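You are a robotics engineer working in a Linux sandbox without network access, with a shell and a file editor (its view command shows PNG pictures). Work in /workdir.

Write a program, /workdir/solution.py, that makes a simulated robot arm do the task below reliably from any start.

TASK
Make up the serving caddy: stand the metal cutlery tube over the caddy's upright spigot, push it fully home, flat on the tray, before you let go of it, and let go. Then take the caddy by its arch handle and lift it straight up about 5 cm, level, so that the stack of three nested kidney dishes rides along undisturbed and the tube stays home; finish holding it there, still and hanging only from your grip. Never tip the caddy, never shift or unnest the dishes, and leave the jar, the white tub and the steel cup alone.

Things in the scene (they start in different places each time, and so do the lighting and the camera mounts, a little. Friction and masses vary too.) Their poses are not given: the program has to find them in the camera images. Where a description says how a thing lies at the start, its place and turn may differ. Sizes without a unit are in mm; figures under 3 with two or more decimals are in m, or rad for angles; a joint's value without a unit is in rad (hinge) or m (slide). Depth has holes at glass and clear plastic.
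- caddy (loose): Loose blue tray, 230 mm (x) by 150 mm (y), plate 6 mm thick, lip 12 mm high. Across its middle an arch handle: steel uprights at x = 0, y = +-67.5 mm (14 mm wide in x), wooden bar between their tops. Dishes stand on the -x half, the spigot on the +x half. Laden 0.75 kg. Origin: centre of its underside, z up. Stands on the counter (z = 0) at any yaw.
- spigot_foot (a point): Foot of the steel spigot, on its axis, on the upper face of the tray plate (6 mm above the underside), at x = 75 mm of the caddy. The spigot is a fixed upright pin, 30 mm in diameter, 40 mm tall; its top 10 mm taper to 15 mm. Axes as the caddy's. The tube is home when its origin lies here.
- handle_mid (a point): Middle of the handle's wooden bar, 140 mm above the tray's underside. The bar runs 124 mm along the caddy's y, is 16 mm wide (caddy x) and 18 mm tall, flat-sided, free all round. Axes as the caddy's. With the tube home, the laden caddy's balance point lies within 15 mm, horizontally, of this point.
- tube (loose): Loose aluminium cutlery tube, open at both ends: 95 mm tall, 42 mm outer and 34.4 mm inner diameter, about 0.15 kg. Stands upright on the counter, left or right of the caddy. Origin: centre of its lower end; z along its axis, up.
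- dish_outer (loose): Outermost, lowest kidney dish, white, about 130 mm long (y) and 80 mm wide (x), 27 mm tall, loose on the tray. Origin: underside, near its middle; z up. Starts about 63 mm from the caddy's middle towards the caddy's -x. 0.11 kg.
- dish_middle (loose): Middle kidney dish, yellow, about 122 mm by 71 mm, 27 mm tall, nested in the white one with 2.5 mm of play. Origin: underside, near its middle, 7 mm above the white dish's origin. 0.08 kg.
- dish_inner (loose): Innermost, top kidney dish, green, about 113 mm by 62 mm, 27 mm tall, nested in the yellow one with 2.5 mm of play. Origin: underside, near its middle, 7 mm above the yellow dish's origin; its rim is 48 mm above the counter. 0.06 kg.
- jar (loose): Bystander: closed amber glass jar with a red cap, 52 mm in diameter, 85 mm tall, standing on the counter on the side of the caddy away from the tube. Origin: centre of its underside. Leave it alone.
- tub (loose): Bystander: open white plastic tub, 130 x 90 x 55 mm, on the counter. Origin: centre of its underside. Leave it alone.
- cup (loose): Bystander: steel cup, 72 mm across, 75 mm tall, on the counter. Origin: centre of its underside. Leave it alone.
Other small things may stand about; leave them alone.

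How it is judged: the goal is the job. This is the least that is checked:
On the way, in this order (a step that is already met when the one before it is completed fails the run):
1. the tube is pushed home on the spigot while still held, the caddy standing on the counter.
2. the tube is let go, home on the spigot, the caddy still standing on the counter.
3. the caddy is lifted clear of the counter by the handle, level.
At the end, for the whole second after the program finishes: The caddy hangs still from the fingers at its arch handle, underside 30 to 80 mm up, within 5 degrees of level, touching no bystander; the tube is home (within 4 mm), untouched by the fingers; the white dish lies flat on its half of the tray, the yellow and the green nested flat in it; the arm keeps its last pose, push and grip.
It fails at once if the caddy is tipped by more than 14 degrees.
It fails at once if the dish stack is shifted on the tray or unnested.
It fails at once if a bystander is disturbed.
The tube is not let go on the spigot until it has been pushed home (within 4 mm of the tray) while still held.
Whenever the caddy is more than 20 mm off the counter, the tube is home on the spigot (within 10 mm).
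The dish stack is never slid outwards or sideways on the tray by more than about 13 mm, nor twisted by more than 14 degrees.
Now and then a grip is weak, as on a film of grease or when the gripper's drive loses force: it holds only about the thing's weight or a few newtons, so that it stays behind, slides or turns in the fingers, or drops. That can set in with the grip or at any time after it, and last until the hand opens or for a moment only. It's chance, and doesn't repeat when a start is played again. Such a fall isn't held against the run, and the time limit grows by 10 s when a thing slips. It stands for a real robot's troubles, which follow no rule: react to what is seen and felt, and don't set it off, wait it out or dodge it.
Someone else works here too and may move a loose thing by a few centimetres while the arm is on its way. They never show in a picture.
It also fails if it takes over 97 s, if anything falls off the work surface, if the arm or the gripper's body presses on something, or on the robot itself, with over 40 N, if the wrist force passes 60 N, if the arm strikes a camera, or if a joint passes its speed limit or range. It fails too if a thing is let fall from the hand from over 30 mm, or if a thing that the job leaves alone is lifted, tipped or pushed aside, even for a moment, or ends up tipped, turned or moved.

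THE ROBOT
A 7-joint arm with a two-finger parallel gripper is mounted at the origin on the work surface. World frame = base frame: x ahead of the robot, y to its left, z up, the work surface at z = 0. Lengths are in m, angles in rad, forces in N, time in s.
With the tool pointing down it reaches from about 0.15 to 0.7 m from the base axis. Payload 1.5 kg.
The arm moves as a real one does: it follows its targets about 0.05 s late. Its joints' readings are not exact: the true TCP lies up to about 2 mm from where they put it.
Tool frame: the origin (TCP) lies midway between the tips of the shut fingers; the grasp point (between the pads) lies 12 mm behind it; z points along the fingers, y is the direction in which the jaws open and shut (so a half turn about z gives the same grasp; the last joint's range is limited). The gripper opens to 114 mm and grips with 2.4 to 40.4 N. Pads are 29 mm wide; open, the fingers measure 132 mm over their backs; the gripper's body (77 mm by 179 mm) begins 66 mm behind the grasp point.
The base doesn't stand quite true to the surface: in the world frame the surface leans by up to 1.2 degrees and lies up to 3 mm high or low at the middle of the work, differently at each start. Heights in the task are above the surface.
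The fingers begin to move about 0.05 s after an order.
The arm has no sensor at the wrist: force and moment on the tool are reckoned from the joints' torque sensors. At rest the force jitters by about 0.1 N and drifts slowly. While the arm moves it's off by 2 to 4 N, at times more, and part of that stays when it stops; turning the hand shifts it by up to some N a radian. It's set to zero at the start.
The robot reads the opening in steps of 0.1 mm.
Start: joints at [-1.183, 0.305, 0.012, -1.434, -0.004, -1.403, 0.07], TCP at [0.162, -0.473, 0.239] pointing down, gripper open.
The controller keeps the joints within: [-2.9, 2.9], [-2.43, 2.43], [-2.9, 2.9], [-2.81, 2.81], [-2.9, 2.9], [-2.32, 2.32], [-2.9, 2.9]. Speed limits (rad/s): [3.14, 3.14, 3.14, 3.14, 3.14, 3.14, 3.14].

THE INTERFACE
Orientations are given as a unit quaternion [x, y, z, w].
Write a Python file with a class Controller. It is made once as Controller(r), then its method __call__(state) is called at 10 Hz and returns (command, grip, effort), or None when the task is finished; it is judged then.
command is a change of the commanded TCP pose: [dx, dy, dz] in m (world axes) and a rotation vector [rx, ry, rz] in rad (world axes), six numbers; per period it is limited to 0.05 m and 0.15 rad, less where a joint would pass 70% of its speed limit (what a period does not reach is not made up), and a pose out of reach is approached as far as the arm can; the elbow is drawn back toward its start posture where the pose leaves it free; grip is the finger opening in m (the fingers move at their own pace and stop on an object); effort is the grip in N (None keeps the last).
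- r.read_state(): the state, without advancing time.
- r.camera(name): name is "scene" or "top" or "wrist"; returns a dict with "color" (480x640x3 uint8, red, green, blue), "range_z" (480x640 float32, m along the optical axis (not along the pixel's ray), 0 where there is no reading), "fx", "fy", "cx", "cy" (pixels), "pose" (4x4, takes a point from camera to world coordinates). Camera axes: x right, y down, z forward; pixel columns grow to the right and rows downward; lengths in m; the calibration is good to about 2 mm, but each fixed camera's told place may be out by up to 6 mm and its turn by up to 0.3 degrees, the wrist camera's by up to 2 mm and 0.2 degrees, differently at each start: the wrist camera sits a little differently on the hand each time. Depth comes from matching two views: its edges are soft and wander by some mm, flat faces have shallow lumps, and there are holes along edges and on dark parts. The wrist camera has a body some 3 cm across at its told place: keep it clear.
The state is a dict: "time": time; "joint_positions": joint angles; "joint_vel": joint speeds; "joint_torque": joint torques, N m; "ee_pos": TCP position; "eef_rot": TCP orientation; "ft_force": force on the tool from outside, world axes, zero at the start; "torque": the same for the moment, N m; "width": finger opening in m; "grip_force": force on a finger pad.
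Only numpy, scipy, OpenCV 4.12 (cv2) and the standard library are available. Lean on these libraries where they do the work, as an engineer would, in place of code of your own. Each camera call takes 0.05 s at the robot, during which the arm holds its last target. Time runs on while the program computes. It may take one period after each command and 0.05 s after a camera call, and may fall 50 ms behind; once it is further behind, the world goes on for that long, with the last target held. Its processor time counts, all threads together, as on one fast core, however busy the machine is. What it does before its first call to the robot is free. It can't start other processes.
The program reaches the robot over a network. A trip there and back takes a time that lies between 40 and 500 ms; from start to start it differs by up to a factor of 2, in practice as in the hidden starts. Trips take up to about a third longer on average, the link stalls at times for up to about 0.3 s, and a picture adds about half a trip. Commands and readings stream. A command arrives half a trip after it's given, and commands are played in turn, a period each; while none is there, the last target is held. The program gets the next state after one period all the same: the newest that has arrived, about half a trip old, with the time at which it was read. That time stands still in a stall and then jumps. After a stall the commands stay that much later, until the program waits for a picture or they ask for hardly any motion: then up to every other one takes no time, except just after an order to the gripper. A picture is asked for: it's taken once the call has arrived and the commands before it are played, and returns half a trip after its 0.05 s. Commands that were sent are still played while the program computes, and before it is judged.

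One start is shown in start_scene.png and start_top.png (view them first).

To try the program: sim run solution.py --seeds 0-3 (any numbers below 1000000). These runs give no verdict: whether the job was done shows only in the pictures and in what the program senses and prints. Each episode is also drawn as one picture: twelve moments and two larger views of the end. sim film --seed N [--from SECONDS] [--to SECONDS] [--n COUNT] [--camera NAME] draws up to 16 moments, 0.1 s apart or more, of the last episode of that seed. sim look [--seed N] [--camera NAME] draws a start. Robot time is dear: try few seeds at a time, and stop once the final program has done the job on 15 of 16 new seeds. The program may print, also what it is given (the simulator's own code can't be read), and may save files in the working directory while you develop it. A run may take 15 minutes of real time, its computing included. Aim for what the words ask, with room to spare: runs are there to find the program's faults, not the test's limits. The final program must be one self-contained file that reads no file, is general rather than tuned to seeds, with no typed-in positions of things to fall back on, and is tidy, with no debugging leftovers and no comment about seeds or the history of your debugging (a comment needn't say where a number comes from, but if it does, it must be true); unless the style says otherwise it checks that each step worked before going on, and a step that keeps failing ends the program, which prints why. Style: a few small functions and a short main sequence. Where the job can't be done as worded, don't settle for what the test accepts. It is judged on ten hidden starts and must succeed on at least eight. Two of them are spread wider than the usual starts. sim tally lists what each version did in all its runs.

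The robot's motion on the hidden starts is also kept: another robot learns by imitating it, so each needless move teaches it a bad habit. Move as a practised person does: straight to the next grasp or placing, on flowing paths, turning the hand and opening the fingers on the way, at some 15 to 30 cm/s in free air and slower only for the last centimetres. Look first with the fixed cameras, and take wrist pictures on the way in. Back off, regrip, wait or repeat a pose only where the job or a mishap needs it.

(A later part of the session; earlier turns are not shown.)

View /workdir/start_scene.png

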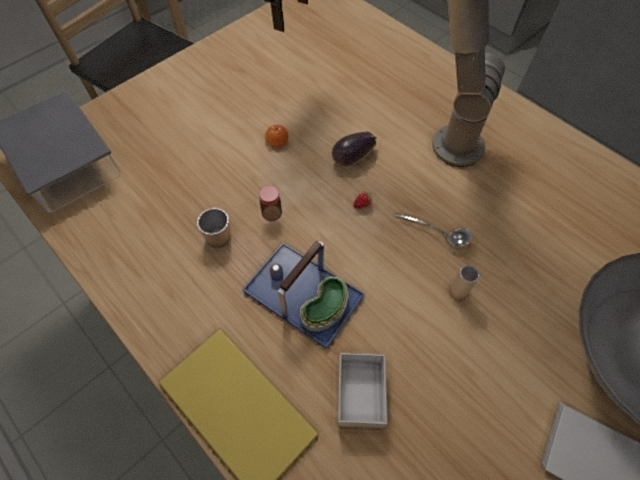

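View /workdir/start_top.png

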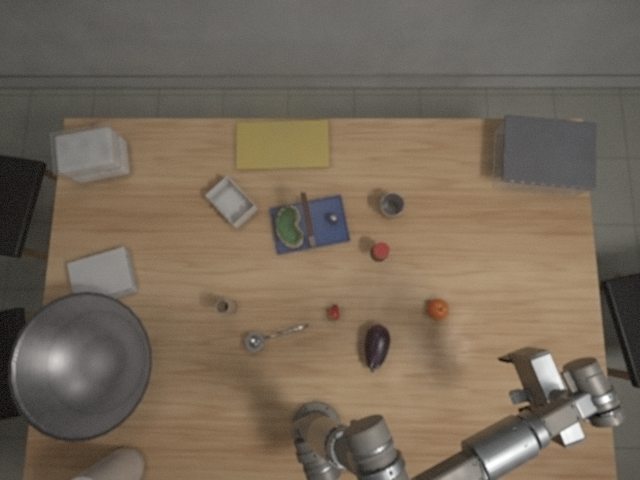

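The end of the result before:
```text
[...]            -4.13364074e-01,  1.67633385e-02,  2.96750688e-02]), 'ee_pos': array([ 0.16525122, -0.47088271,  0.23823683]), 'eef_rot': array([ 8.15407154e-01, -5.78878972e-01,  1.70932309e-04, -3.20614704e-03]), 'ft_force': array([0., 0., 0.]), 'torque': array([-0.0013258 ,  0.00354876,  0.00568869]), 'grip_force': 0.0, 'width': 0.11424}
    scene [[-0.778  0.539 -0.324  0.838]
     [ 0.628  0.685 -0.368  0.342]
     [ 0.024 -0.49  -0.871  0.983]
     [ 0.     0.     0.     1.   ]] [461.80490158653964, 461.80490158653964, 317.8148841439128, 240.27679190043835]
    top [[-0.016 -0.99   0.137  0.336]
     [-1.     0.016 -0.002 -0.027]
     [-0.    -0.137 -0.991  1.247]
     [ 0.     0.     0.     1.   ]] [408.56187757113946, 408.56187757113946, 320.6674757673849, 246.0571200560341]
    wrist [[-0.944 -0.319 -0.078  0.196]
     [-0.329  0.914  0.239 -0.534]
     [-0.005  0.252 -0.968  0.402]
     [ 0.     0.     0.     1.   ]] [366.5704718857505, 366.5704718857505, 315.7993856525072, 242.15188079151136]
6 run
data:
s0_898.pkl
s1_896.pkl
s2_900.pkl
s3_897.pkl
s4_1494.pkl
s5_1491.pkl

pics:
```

```bash
cd /workdir; cat > viz.py <<'E'
import numpy as np, cv2, pickle, glob
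def cloud(c):
    z=c['range_z'];v,u=np.mgrid[:480,:640]
    P=np.stack([(u-c['cx'])/c['fx']*z,(v-c['cy'])/c['fy']*z,z],-1)
    return P@c['pose'][:3,:3].T+c['pose'][:3,3]
def hm(c,top=0.15):
    P=cloud(c);h=cv2.applyColorMap(np.clip((P[...,2]+.01)/top*255,0,255).astype('u1'),cv2.COLORMAP_TURBO);h[c['range_z']==0]=0;return h
if __name__=='__main__':
  D=[pickle.load(open(f,'rb')) for f in sorted(glob.glob('data/s*.pkl'))]
  for n in('scene','top'):
    I=[d[n]['color'][...,::-1] for d in D]
    cv2.imwrite(n+'.png',np.vstack([np.hstack(I[:3]),np.hstack(I[3:])]))
    I=[hm(d[n]) for d in D]
    cv2.imwrite(n+'_h.png',np.vstack([np.hstack(I[:3]),np.hstack(I[3:])]))
  cv2.imwrite('w.png',np.hstack([D[0]['wrist']['color'][...,::-1],hm(D[0]['wrist'],.3)]))
E
python3 viz.py
```

View /workdir/scene.png

View /workdir/scene_h.png

View /workdir/top.png

View /workdir/top_h.png

View /workdir/w.png

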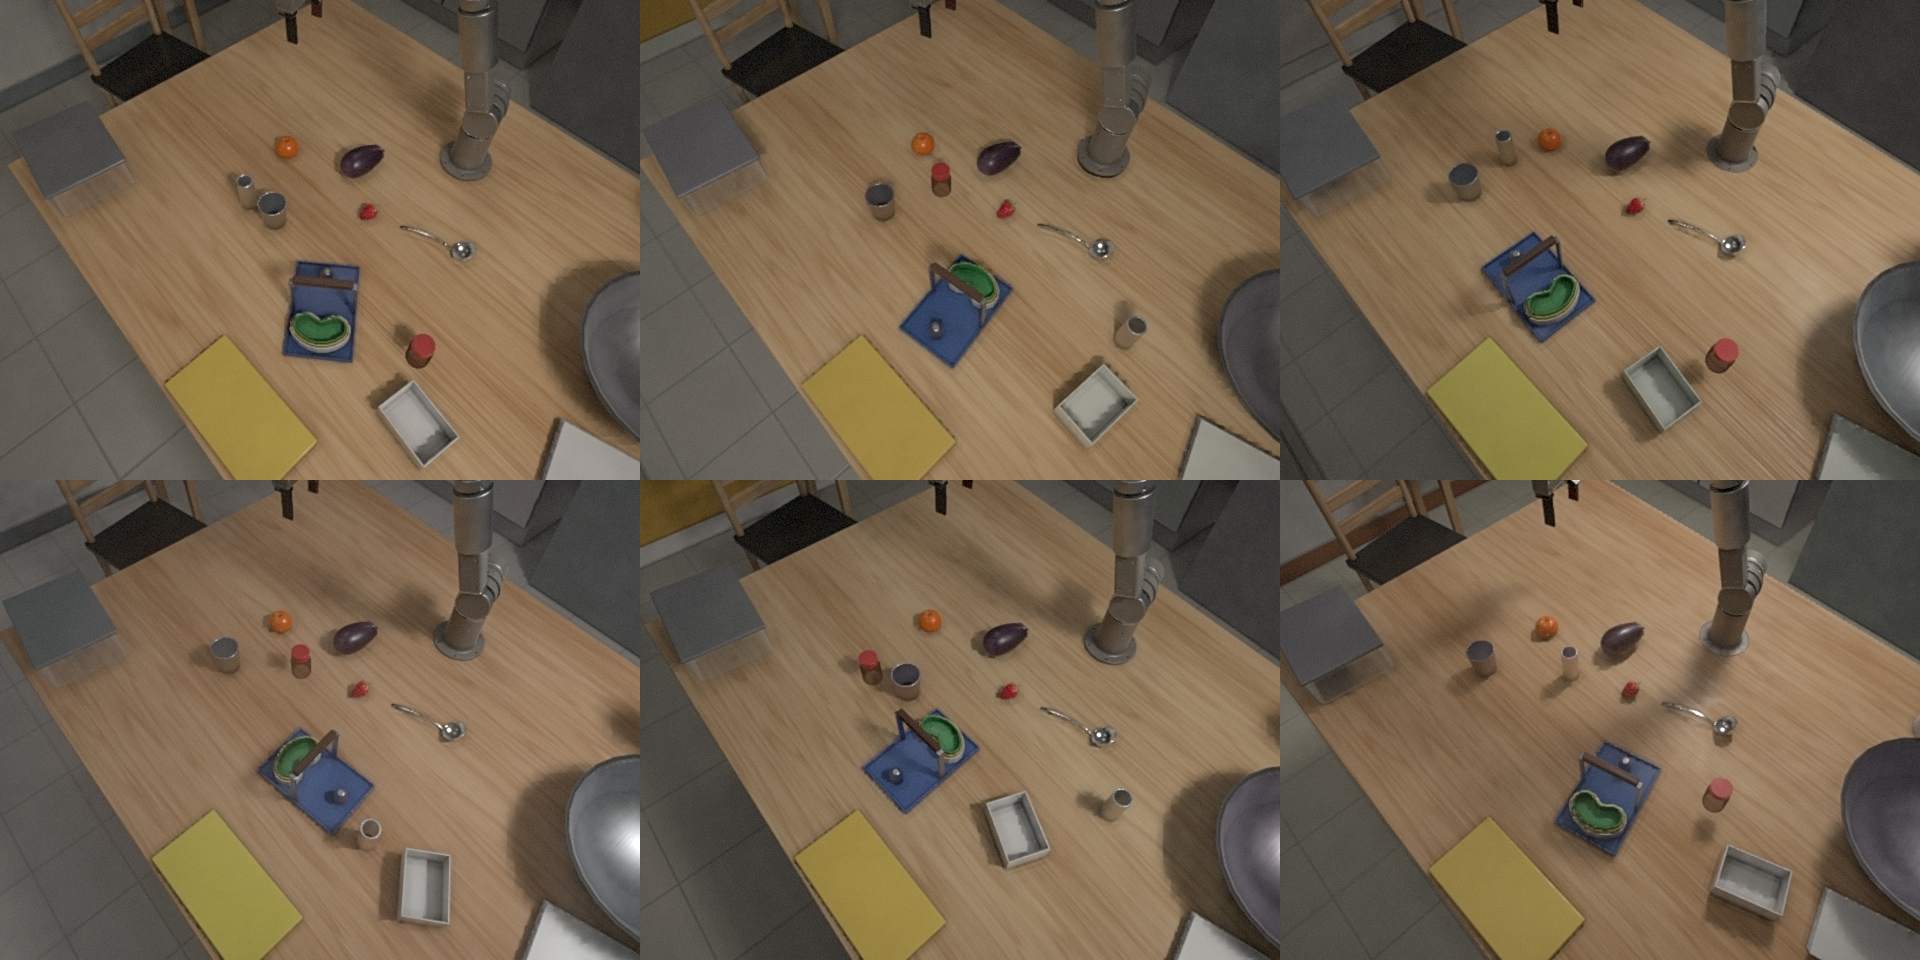

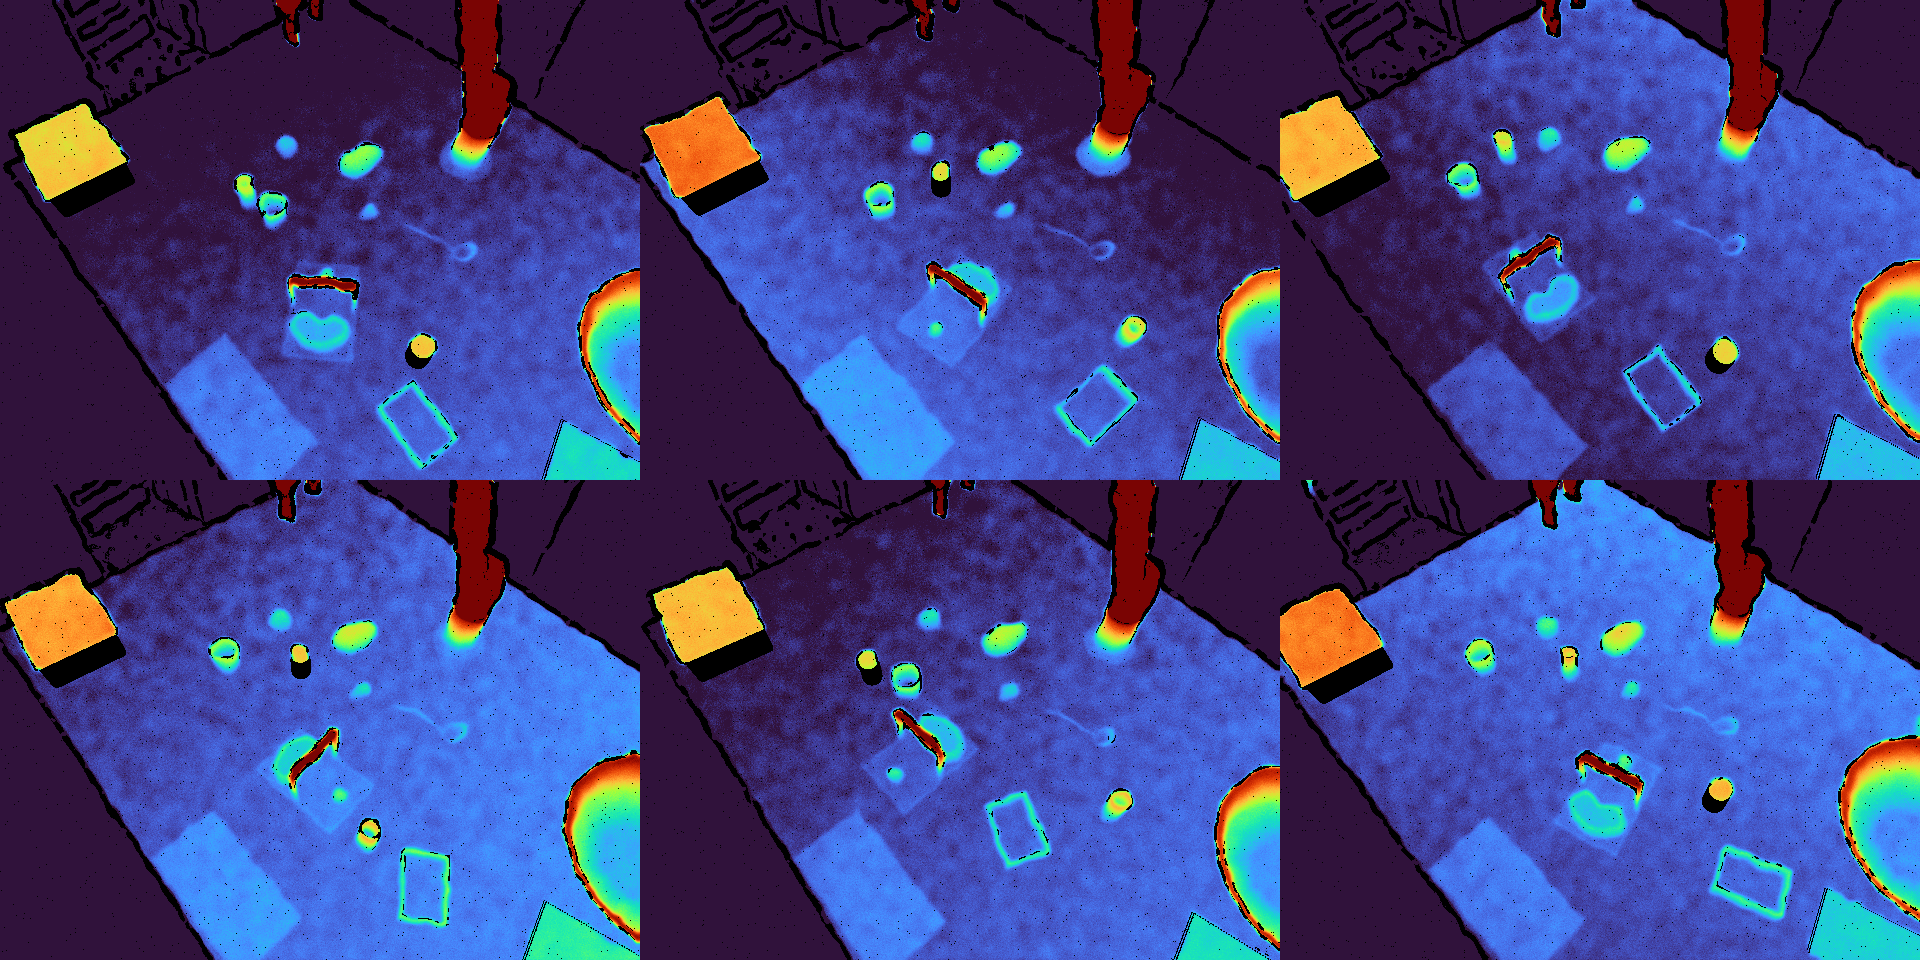

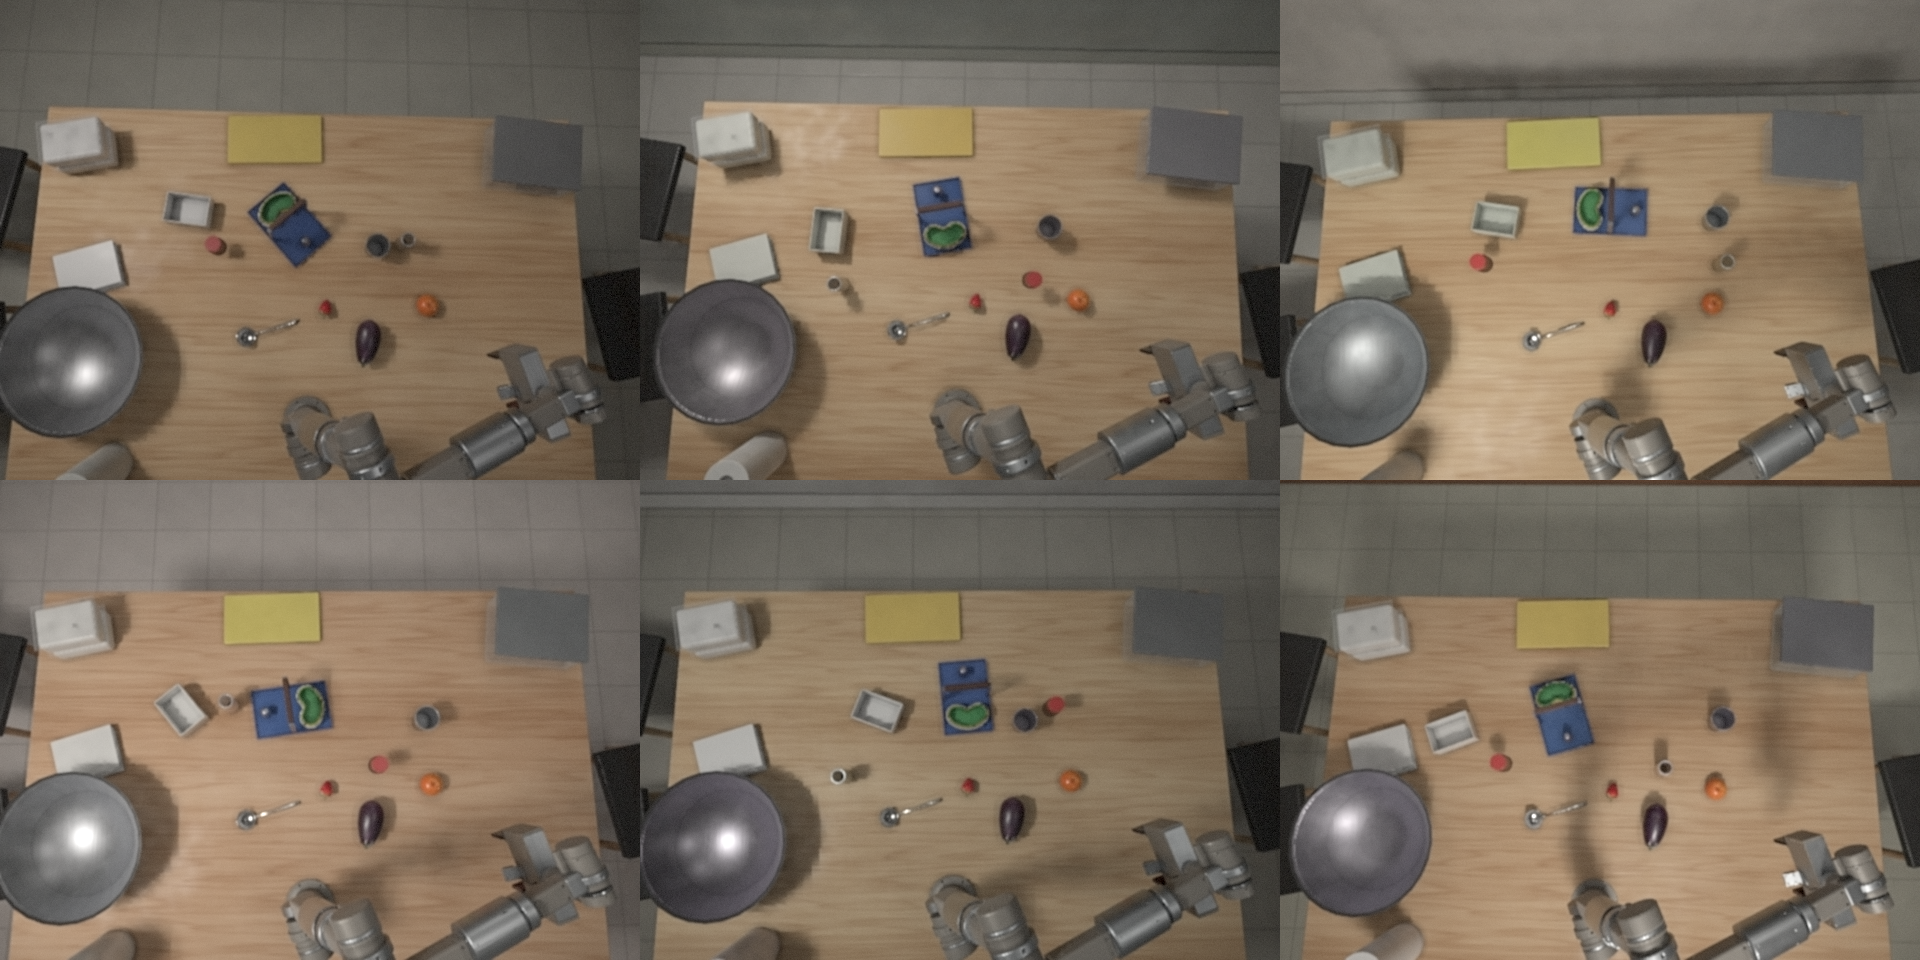

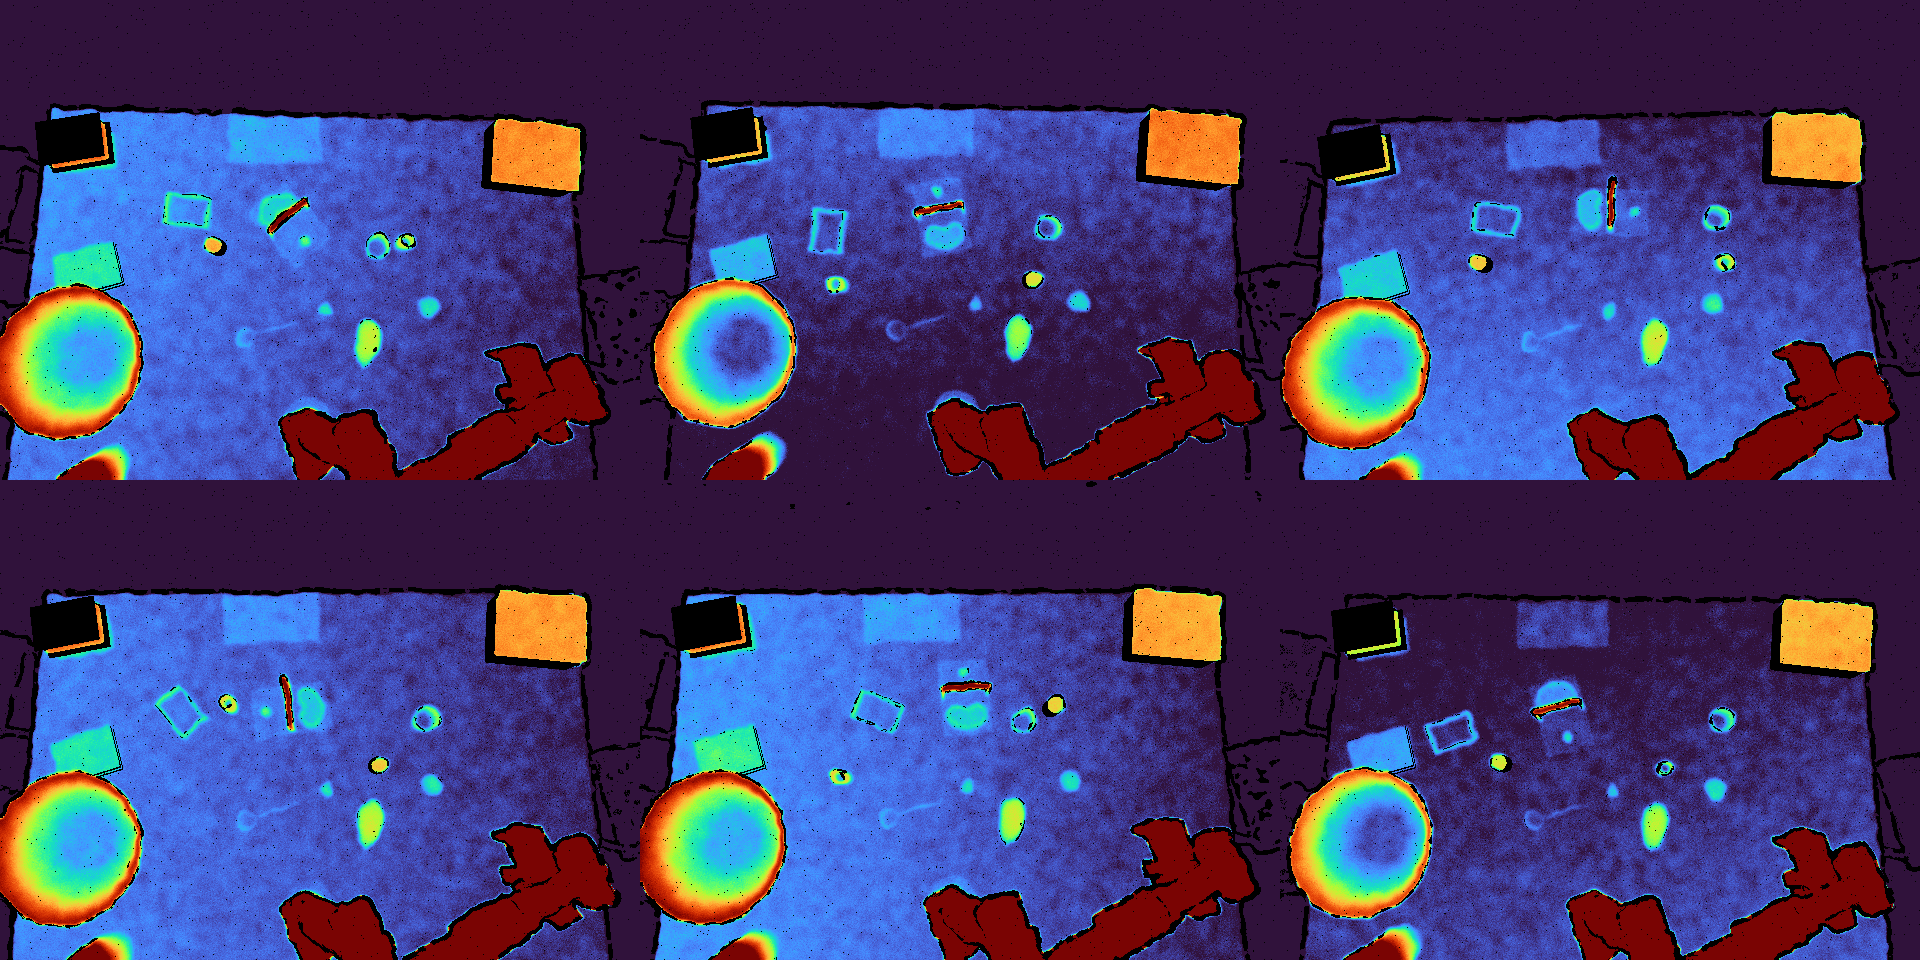

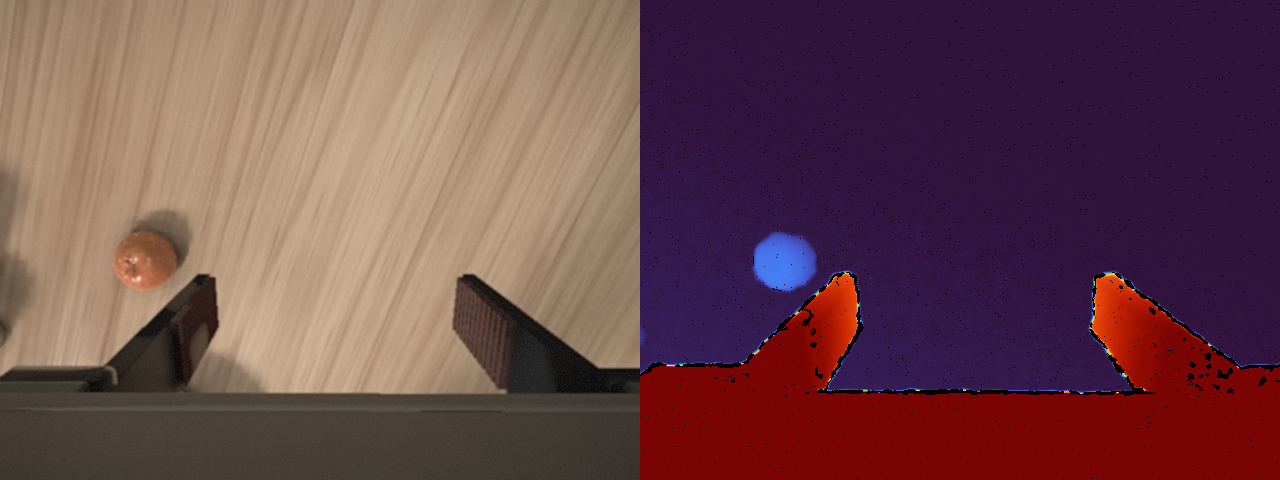

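```bash
cd /workdir; cat > p1.py <<'E'
from viz import *
def plane(P):
    m=(P[:,0]>.1)&(P[:,0]<.7)&(abs(P[:,1])<.5)&(abs(P[:,2])<.03);Q=P[m];A=np.c_[Q[:,:2],np.ones(len(Q))];k=np.ones(len(Q),bool)
    for t in(.01,.006,.004,.004):
        c=np.linalg.lstsq(A[k],Q[k,2],rcond=None)[0];k=abs(A@c-Q[:,2])<t
    return c
rows=[]
for f in sorted(glob.glob('data/s*.pkl')):
    d=pickle.load(open(f,'rb'));ims=[]
    for n in('scene','top'):
        c=d[n];P=cloud(c)[c['range_z']>0];pl=plane(P);print(f,n,np.degrees(pl[:2]).round(2),(pl@[.45,0,1]*1e3).round(1))
        P[:,2]-=P[:,:2]@pl[:2]+pl[2]
        H=np.zeros((200,330));i=((P[:,0]-.15)/.003).astype(int);j=((P[:,1]+.5)/.003).astype(int);m=(i>=0)&(i<200)&(j>=0)&(j<330)
        np.maximum.at(H,(i[m],j[m]),P[m,2])
        ims.append(cv2.applyColorMap(np.clip(H/.15*255,0,255).astype('u1'),cv2.COLORMAP_TURBO))
        hsv=cv2.cvtColor(c['color'],cv2.COLOR_RGB2HSV);b=cv2.inRange(hsv,(100,90,25),(125,255,255))>0
        print('   blue',b.sum(),np.percentile(hsv[b],[5,50,95],axis=0).tolist())
    rows.append(np.hstack(ims))
cv2.imwrite('o.png',cv2.resize(np.hstack([np.vstack(rows[:3]),np.vstack(rows[3:])]),None,fx=1.5,fy=1.5,interpolation=0))
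E
python3 p1.py
```

View /workdir/o.png

```text
data/s0_898.pkl scene [0.24 1.1 ] -3.8
   blue 1227 [[111.0, 90.0, 51.0], [112.0, 98.0, 82.0], [113.0, 121.0, 98.0]]
data/s0_898.pkl top [0.42 0.85] 5.7
   blue 1530 [[110.0, 96.0, 61.0], [111.0, 113.0, 84.0], [113.0, 124.0, 92.0]]
data/s1_896.pkl scene [1.21 0.27] -0.4
   blue 3765 [[109.0, 102.0, 70.0], [110.0, 121.0, 100.0], [112.0, 133.0, 108.0]]
data/s1_896.pkl top [1.14 0.19] -4.0
   blue 1025 [[110.0, 91.0, 63.0], [111.0, 103.0, 110.0], [112.0, 115.0, 123.0]]
data/s2_900.pkl scene [-0.86  0.12] -2.2
   blue 2442 [[110.0, 93.0, 52.0], [111.0, 110.0, 92.0], [112.0, 129.94999999999982, 104.0]]
data/s2_900.pkl top [-0.96  0.21] 2.1
   blue 1126 [[110.0, 91.25, 84.0], [110.0, 101.0, 112.0], [111.0, 108.0, 127.0]]
data/s3_897.pkl scene [-0.26  0.85] 7.3
   blue 2798 [[111.0, 92.0, 91.0], [112.0, 100.0, 114.0], [113.0, 107.0, 121.0]]
data/s3_897.pkl top [-0.05  0.73] 4.5
   blue 1481 [[110.0, 94.0, 75.0], [110.0, 112.0, 123.0], [112.0, 120.0, 134.0]]
data/s4_1494.pkl scene [-0.18  0.86] 0.8
   blue 3366 [[111.0, 95.0, 69.0], [111.0, 110.0, 103.0], [113.0, 124.0, 116.0]]
data/s4_1494.pkl top [-0.01  1.  ] 6.1
   blue 1372 [[110.0, 93.0, 71.0], [111.0, 110.0, 99.0], [112.0, 120.0, 111.0]]
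data/s5_1491.pkl scene [-0.86 -0.09] 6.1
   blue 843 [[110.0, 90.0, 80.1], [111.0, 94.0, 99.0], [112.0, 99.89999999999998, 107.0]]
data/s5_1491.pkl top [-0.7  -0.19] -6.6
   blue 1554 [[109.0, 94.0, 86.0], [109.0, 107.0, 110.0], [111.0, 114.0, 124.0]]
```

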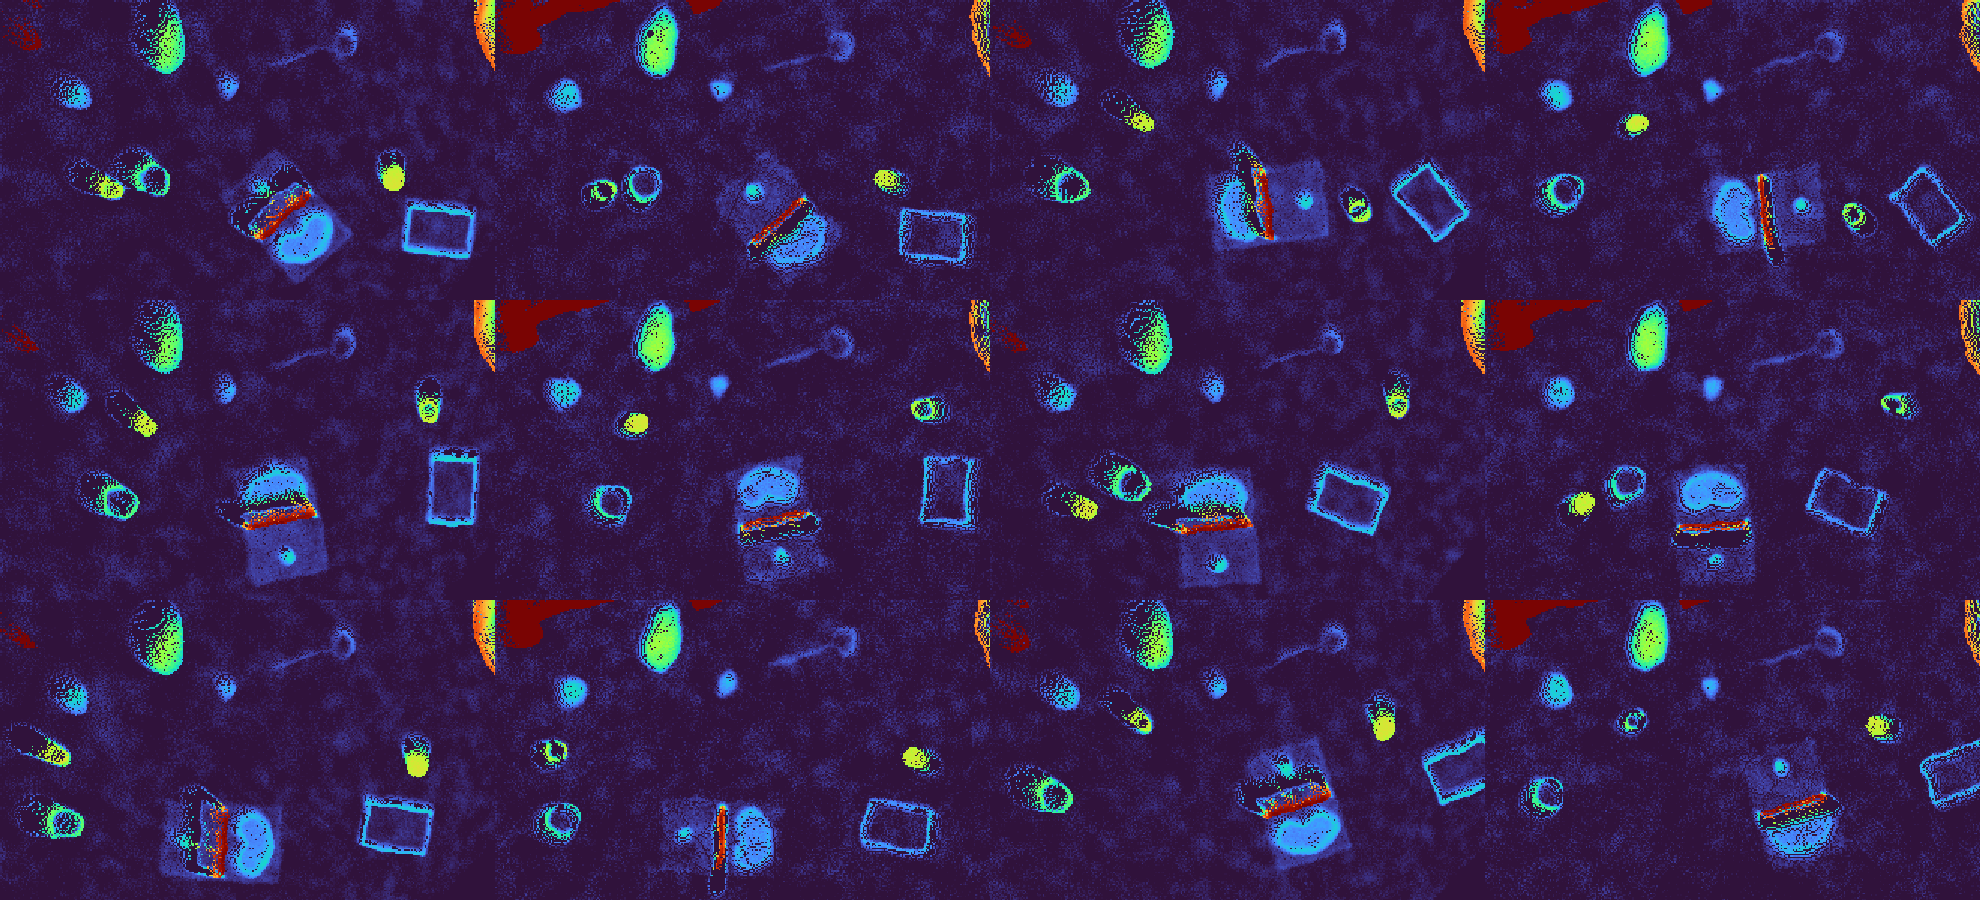

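```bash
cd /workdir; cat > ex.py <<'E'
import numpy as np, cv2, pickle, os
from scipy import ndimage
from scipy.spatial import cKDTree
from scipy.spatial.transform import Rotation as Rot
def cloud(c):
    z=c['range_z'];v,u=np.mgrid[:480,:640]
    P=np.stack([(u-c['cx'])/c['fx']*z,(v-c['cy'])/c['fy']*z,z],-1)
    return P@c['pose'][:3,:3].T+c['pose'][:3,3]
def plane(P):
    m=(P[:,0]>.1)&(P[:,0]<.7)&(abs(P[:,1])<.5)&(abs(P[:,2])<.03);Q=P[m][::7];A=np.c_[Q[:,:2],np.ones(len(Q))];k=np.ones(len(Q),bool)
    for t in(.01,.006,.004,.004):
        c=np.linalg.lstsq(A[k],Q[k,2],rcond=None)[0];k=abs(A@c-Q[:,2])<t
    return c
def survey(cams):
    Ps=[];Hs=[];pls=[]
    for c in cams:
        ok=c['range_z']>0;P=cloud(c)[ok];pl=plane(P);P[:,2]-=P[:,:2]@pl[:2]+pl[2];pls.append(pl)
        Ps.append(P);Hs.append(cv2.cvtColor(c['color'],cv2.COLOR_RGB2HSV)[ok])
    P=np.vstack(Ps);H=np.vstack(Hs)
    m=(P[:,0]>.1)&(P[:,0]<.8)&(abs(P[:,1])<.55)&(P[:,2]>-.01);P=P[m];H=H[m]
    blue=(abs(H[:,0]-111.)<9)&(H[:,1]>70)&(P[:,2]<.025);green=(abs(H[:,0]-65.)<20)&(H[:,1]>70)&(P[:,2]>.015)
    (cx,cy),(w,h),a=cv2.minAreaRect(P[blue,:2].astype('f4'));a=np.radians(a)+(np.pi/2 if h>w else 0);c=np.array([cx,cy])
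    if (np.median(P[green,:2],0)-c)@[np.cos(a),np.sin(a)]>0:a+=np.pi
    print('caddy',c,w,h,a)
    red=((H[:,0]<7)|(H[:,0]>170))&(H[:,1]>90)
    tall=(P[:,2]>.065)&(P[:,2]<.11)&(np.hypot(*(P[:,:2]-c).T)>.11)
    T=cKDTree(P[tall,:2]);M=cKDTree(P[P[:,2]>.05,:2]);R=cKDTree(P[red&(P[:,2]>.05),:2]);C=P[tall,:2][::3]
    n=lambda t,r:t.query_ball_point(C,r,return_length=True)
    s=n(T,.024)-3*(n(M,.045)-n(M,.031))-3*n(R,.03)
    t=C[s.argmax()];t=P[tall][np.hypot(*(P[tall,:2]-t).T)<.03,:2].mean(0);print('tube',t,s.max())
    return np.mean(pls,0),c,a,t
class Controller:
    def __init__(s,r): s.r=r;s.g=None;s.log=[];s.pics=[]
    def __call__(s,st):
        s.st=st
        if s.g is None: s.g=s.main()
        o=next(s.g,None);s.log.append((st,s.p.copy(),s.yaw))
        if o is None: pickle.dump((s.log,s.pics,s.info),open('data/e_%d.pkl'%os.getpid(),'wb'))
        return o
    def R(s,yaw): return s.tilt*Rot.from_euler('z',yaw)*Rot.from_euler('x',np.pi)
    def go(s,p,yaw,w=None,v=.2,eff=None):
        p=np.array(p,float);p[2]+=s.pl@[p[0],p[1],1]
        p0=s.p.copy();y0=s.yaw;n=int(max(np.linalg.norm(p-p0)/v*1.5,abs(yaw-y0)/1.3*1.5,.5)*10)+1
        if w is not None:s.w=w
        for i in range(1,n+1):
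            u=i/n;u=u*u*(3-2*u);q=p0+(p-p0)*u;s.yaw=y0+(yaw-y0)*u;R=s.R(s.yaw)
            cmd=np.r_[q-s.p,(R*s.rot.inv()).as_rotvec()];s.p=q;s.rot=R
            yield cmd,s.w,eff
    def wait(s,n,eff=None):
        for i in range(n): yield np.zeros(6),s.w,eff
    def pic(s,name):
        t=s.st['time'];c=s.r.camera('wrist');st=s.r.read_state();s.pics.append((name,c,st))
        print(name,'t %.2f %.2f'%(t,st['time']),'err',((st['ee_pos']-s.p)*1e3).round(1),np.degrees((Rot.from_quat(st['eef_rot'])*s.rot.inv()).as_rotvec()).round(2),'q7 %.2f'%st['joint_positions'][6],st['ft_force'].round(1),st['width'])
    def main(s):
        s.pl,c,a,t=s.info=survey([s.r.camera('scene'),s.r.camera('top')])
        s.tilt=Rot.from_rotvec([s.pl[1],-s.pl[0],0])
        s.p=s.st['ee_pos'].copy();s.rot=Rot.from_quat(s.st['eef_rot']);x=s.rot.apply([1,0,0]);s.yaw=np.arctan2(x[1],x[0]);s.w=.08
        wrap=lambda y:(y+np.pi/2)%np.pi-np.pi/2
        ex=np.array([np.cos(a),np.sin(a)]);sp=c+.075*ex
        y=wrap(a);y0=np.arctan2(t[1],t[0])
        yield from s.go([*t,.19],y0);s.pic('t19')
        yield from s.go([*t,.12],y0);s.pic('t12')
        yield from s.wait(4);s.pic('t12b')
        yield from s.go([*t,.055],y0,v=.1);s.pic('t5')
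        s.w=0;yield from s.wait(12,25);s.pic('held')
        yield from s.go([*t,.23],y0);s.pic('up')
        d=np.array([np.cos(y),np.sin(y)])
        yield from s.go([*(sp),.23],y);s.pic('s23')
        yield from s.go([*(sp),.125],y);s.pic('s12')
        yield from s.go([*(sp+.03*ex),.125],y);s.pic('s12o')
        yield from s.go([*(sp),.125],y)
        yield from s.wait(3)
        f0=s.st['ft_force'];z=s.p[2]
        while s.st['ft_force'][2]-f0[2]<8 and s.p[2]>z-.075:
            s.p[2]-=.002;yield np.array([0,0,-.002,0,0,0]),0,None
        yield from s.wait(4);s.pic('home')
        s.w=.07;yield from s.wait(6)
        yield from s.go([*sp,.19],y);s.pic('over')
        yh=wrap(a+np.pi/2)
        yield from s.go([*c,.21],yh);s.pic('h21')
        yield from s.go([*c,.175],yh);s.pic('h17')
        yield from s.go([*c,.128],yh,v=.1);s.pic('h12')
        s.w=0;yield from s.wait(12,40);s.pic('hheld')
        yield from s.go([*c,.183],yh,v=.07);s.pic('lift')
        yield from s.wait(10);s.pic('lift2')
E
python3 -c "
from ex import *;import glob
for f in sorted(glob.glob('data/s*.pkl')):
    d=pickle.load(open(f,'rb'));survey([d['scene'],d['top']])"
sim run ex.py --seeds 1-2; ls data pics
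```

```text
caddy [0.58406353 0.0692578 ] 0.22674256563186646 0.14891481399536133 3.891701735435792
tube [ 0.52842997 -0.27943968] 214
caddy [0.59064734 0.06072652] 0.22550898790359497 0.14747484028339386 0.1936924883850332
tube [0.37134334 0.3574033 ] 266
caddy [ 0.63121617 -0.05492616] 0.2300967574119568 0.14839421212673187 4.659748405645965
tube [ 0.46008403 -0.38208289] 212
caddy [0.56537944 0.05806482] 0.156073659658432 0.22215723991394043 1.7150996105922993
tube [0.57572922 0.23797448] 155
caddy [ 0.60255438 -0.04701751] 0.22927366197109222 0.1479533612728119 0.08649497812143415
tube [0.36204739 0.31661355] 148
caddy [0.55707484 0.11478306] 0.2235913872718811 0.14137034118175507 3.4433208489020144
tube [ 0.39301335 -0.19871601] 152
seed 1: ran (31.32 s, 0.16 s of it while the program computed)
  peaks (forces smoothed over 0.04 s; joint_speed as a share of its limit): {'wrist_N': 14.7, 'joint_speed': 0.41}
  printed:
    caddy [ 0.63121617 -0.05492616] 0.2300967574119568 0.14839421212673187 4.659748405645965
    tube [ 0.46008403 -0.38208289] 212
    t19 t 3.06 3.35 err [-0.1  2.6  2.6] [-0.31  0.07  0.18] q7 0.13 [ 0.   2.5 -0. ] 0.079968
    t12 t 3.95 4.25 err [-1.9 -0.7  2.8] [-0.37  0.03 -0.19] q7 0.13 [0.9 1.6 0.2] 0.079968
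    t12b t 4.65 4.94 err [-2.4  0.7  2.5] [-0.33  0.11 -0.1 ] q7 0.12 [1.  1.5 1. ] 0.079968
    t5 t 5.94 6.22 err [-1.9  0.2  2.5] [-0.35  0.07 -0.11] q7 0.12 [-0.1  2.4  0.3] 0.079968
    held t 7.43 7.72 err [-2.5  0.8  2.4] [-0.27  0.17 -0.19] q7 0.11 [0.6 1.4 2.1] 0.042126
    up t 9.12 9.42 err [-1.9  0.6  2.2] [-0.3   0.11 -0.12] q7 0.10 [ 0.7  2.6 -2.4] 0.042126
    s23 t 12.01 12.31 err [-2.9  0.7  4.2] [-0.   -0.32  0.12] q7 -1.53 [-2.2  5.   0.1] 0.042126
    s12 t 13.10 13.39 err [-1.8 -0.4  2.8] [ 0.13 -0.35 -0.2 ] q7 -1.55 [-1.5  4.9  0.1] 0.042126
    s12o t 14.00 14.29 err [-2.7 -1.   2.4] [ 0.19 -0.3  -0.48] q7 -1.61 [-3.6  5.4 -1.6] 0.042126
    home t 19.19 19.48 err [-2.  -0.1  9.2] [-0.07 -0.38 -0.09] q7 -1.62 [-1.7  3.5 14.5] 0.042126
    over t 21.18 21.48 err [-2.4  0.1  1.9] [ 0.14 -0.23 -0.18] q7 -1.63 [-2.7  5.3  0.6] 0.06997199999999999
    h21 t 23.38 23.67 err [-1.9  1.7  5.9] [-0.32 -0.44 -0.15] q7 -0.01 [ 1.7  3.5 -0.1] 0.06997199999999999
    h17 t 24.27 24.56 err [-2.1 -0.   2.3] [-0.34 -0.1  -0.14] q7 -0.00 [2.  3.7 0.3] 0.06997199999999999
    h12 t 25.37 25.66 err [-2.   0.1  2.5] [-0.34 -0.14 -0.13] q7 0.01 [1.9 3.7 0.1] 0.06997199999999999
    hheld t 26.85 27.15 err [-3.5  0.5  1.1] [-0.28  0.16  0.02] q7 0.03 [ 1.7  1.9 -8.2] 0.01581
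    lift t 28.34 28.64 err [-2.2  0.3  2.6] [-0.32 -0.11 -0.12] q7 0.04 [ 1.   3.4 -8.7] 0.01581
    lift2 t 29.64 29.94 err [-1.7  0.3  3.1] [-0.32 -0.19 -0.12] q7 0.05 [ 0.8  3.7 -7.9] 0.01581
seed 2: ran (28.88 s, 0.07 s of it while the program computed)
  peaks (forces smoothed over 0.04 s; joint_speed as a share of its limit): {'wrist_N': 13.22, 'joint_speed': 0.41}; upsets: ['tube was moved 19 mm at 3.4 s']
  printed:
    caddy [0.58406353 0.0692578 ] 0.22674256563186646 0.14891481399536133 3.891701735435792
    tube [ 0.52842997 -0.27943968] 214
    t19 t 3.72 3.98 err [-3.2 -1.5  2.6] [-0.46 -0.2  -0.26] q7 0.13 [-0.3  0.4  0.8] 0.079968
    t12 t 4.58 4.83 err [-3.4 -1.6  2.6] [-0.41 -0.15 -0.3 ] q7 0.12 [1.2 0.  0. ] 0.079968
    t12b t 5.23 5.49 err [-4.3 -1.   2.2] [-0.39 -0.09 -0.28] q7 0.11 [-0.3  0.1  1. ] 0.079968
    t5 t 6.49 6.76 err [-3.6 -1.4  2.5] [-0.41 -0.15 -0.29] q7 0.10 [ 1.3 -0.1 -0.2] 0.079968
    held t 7.95 8.22 err [-3.6 -1.   2. ] [-0.37 -0.14 -0.29] q7 0.09 [-0.   0.2 -1.5] 0.035904
    up t 9.62 9.89 err [-3.4 -1.3  2.3] [-0.4  -0.16 -0.27] q7 0.08 [-0.5 -0.1 -3.7] 0.035904
    s23 t 12.19 12.46 err [-4.5 -1.4  2.7] [-0.03 -0.44 -0.14] q7 -0.59 [-0.4 -0.  -1.1] 0.035904
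    s12 t 13.26 13.52 err [-3.2 -1.6  3. ] [ 0.04 -0.49 -0.3 ] q7 -0.60 [-2.2  0.7 -0.9] 0.035904
    s12o t 14.12 14.38 err [-3.7 -2.1  2.5] [ 0.03 -0.41 -0.35] q7 -0.66 [-0.1  0.9 -1.5] 0.035904
    home t 17.27 17.53 err [-0.3  1.2  7.5] [ 0.25 -1.08 -0.52] q7 -0.64 [-2.1  2.8 11.9] 0.035598
    over t 18.93 19.19 err [-4.1 -1.3  1.4] [ 0.   -0.28 -0.24] q7 -0.65 [-0.6  1.8 -1.1] 0.06997199999999999
    h21 t 21.09 21.36 err [-3.6 -1.5  4.9] [-0.36 -0.24 -0.46] q7 0.95 [ 0.6 -0.6 -0.5] 0.06997199999999999
    h17 t 21.96 22.23 err [-3.5 -1.6  2.3] [-0.47 -0.01 -0.3 ] q7 0.96 [0.3 1.  1.2] 0.06997199999999999
    h12 t 23.02 23.29 err [-3.5 -1.6  2.4] [-0.47 -0.01 -0.3 ] q7 0.97 [-0.4  0.1  1.1] 0.06997199999999999
    hheld t 24.49 24.79 err [-4.4 -1.1  1.4] [-0.48  0.14  0.06] q7 0.98 [-0.4 -0.9 -7.1] 0.01581
    lift t 25.99 26.25 err [-3.5 -1.5  2.6] [-0.46 -0.03 -0.3 ] q7 1.00 [-0.2 -1.9 -8.2] 0.01581
    lift2 t 27.25 27.52 err [-2.7 -1.4  3.3] [-0.44 -0.14 -0.3 ] q7 1.00 [-0.5 -0.8 -7.5] 0.01581
seed 1 drawn, picture: /workdir/pics/film_8_1.png
seed 2 drawn, picture: /workdir/pics/film_8_2.png
2 run
data:
e_1854.pkl
e_1855.pkl
s0_898.pkl
s1_896.pkl
s2_900.pkl
s3_897.pkl
s4_1494.pkl
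s5_1491.pkl

pics:
film_8_1.png
film_8_2.png
```

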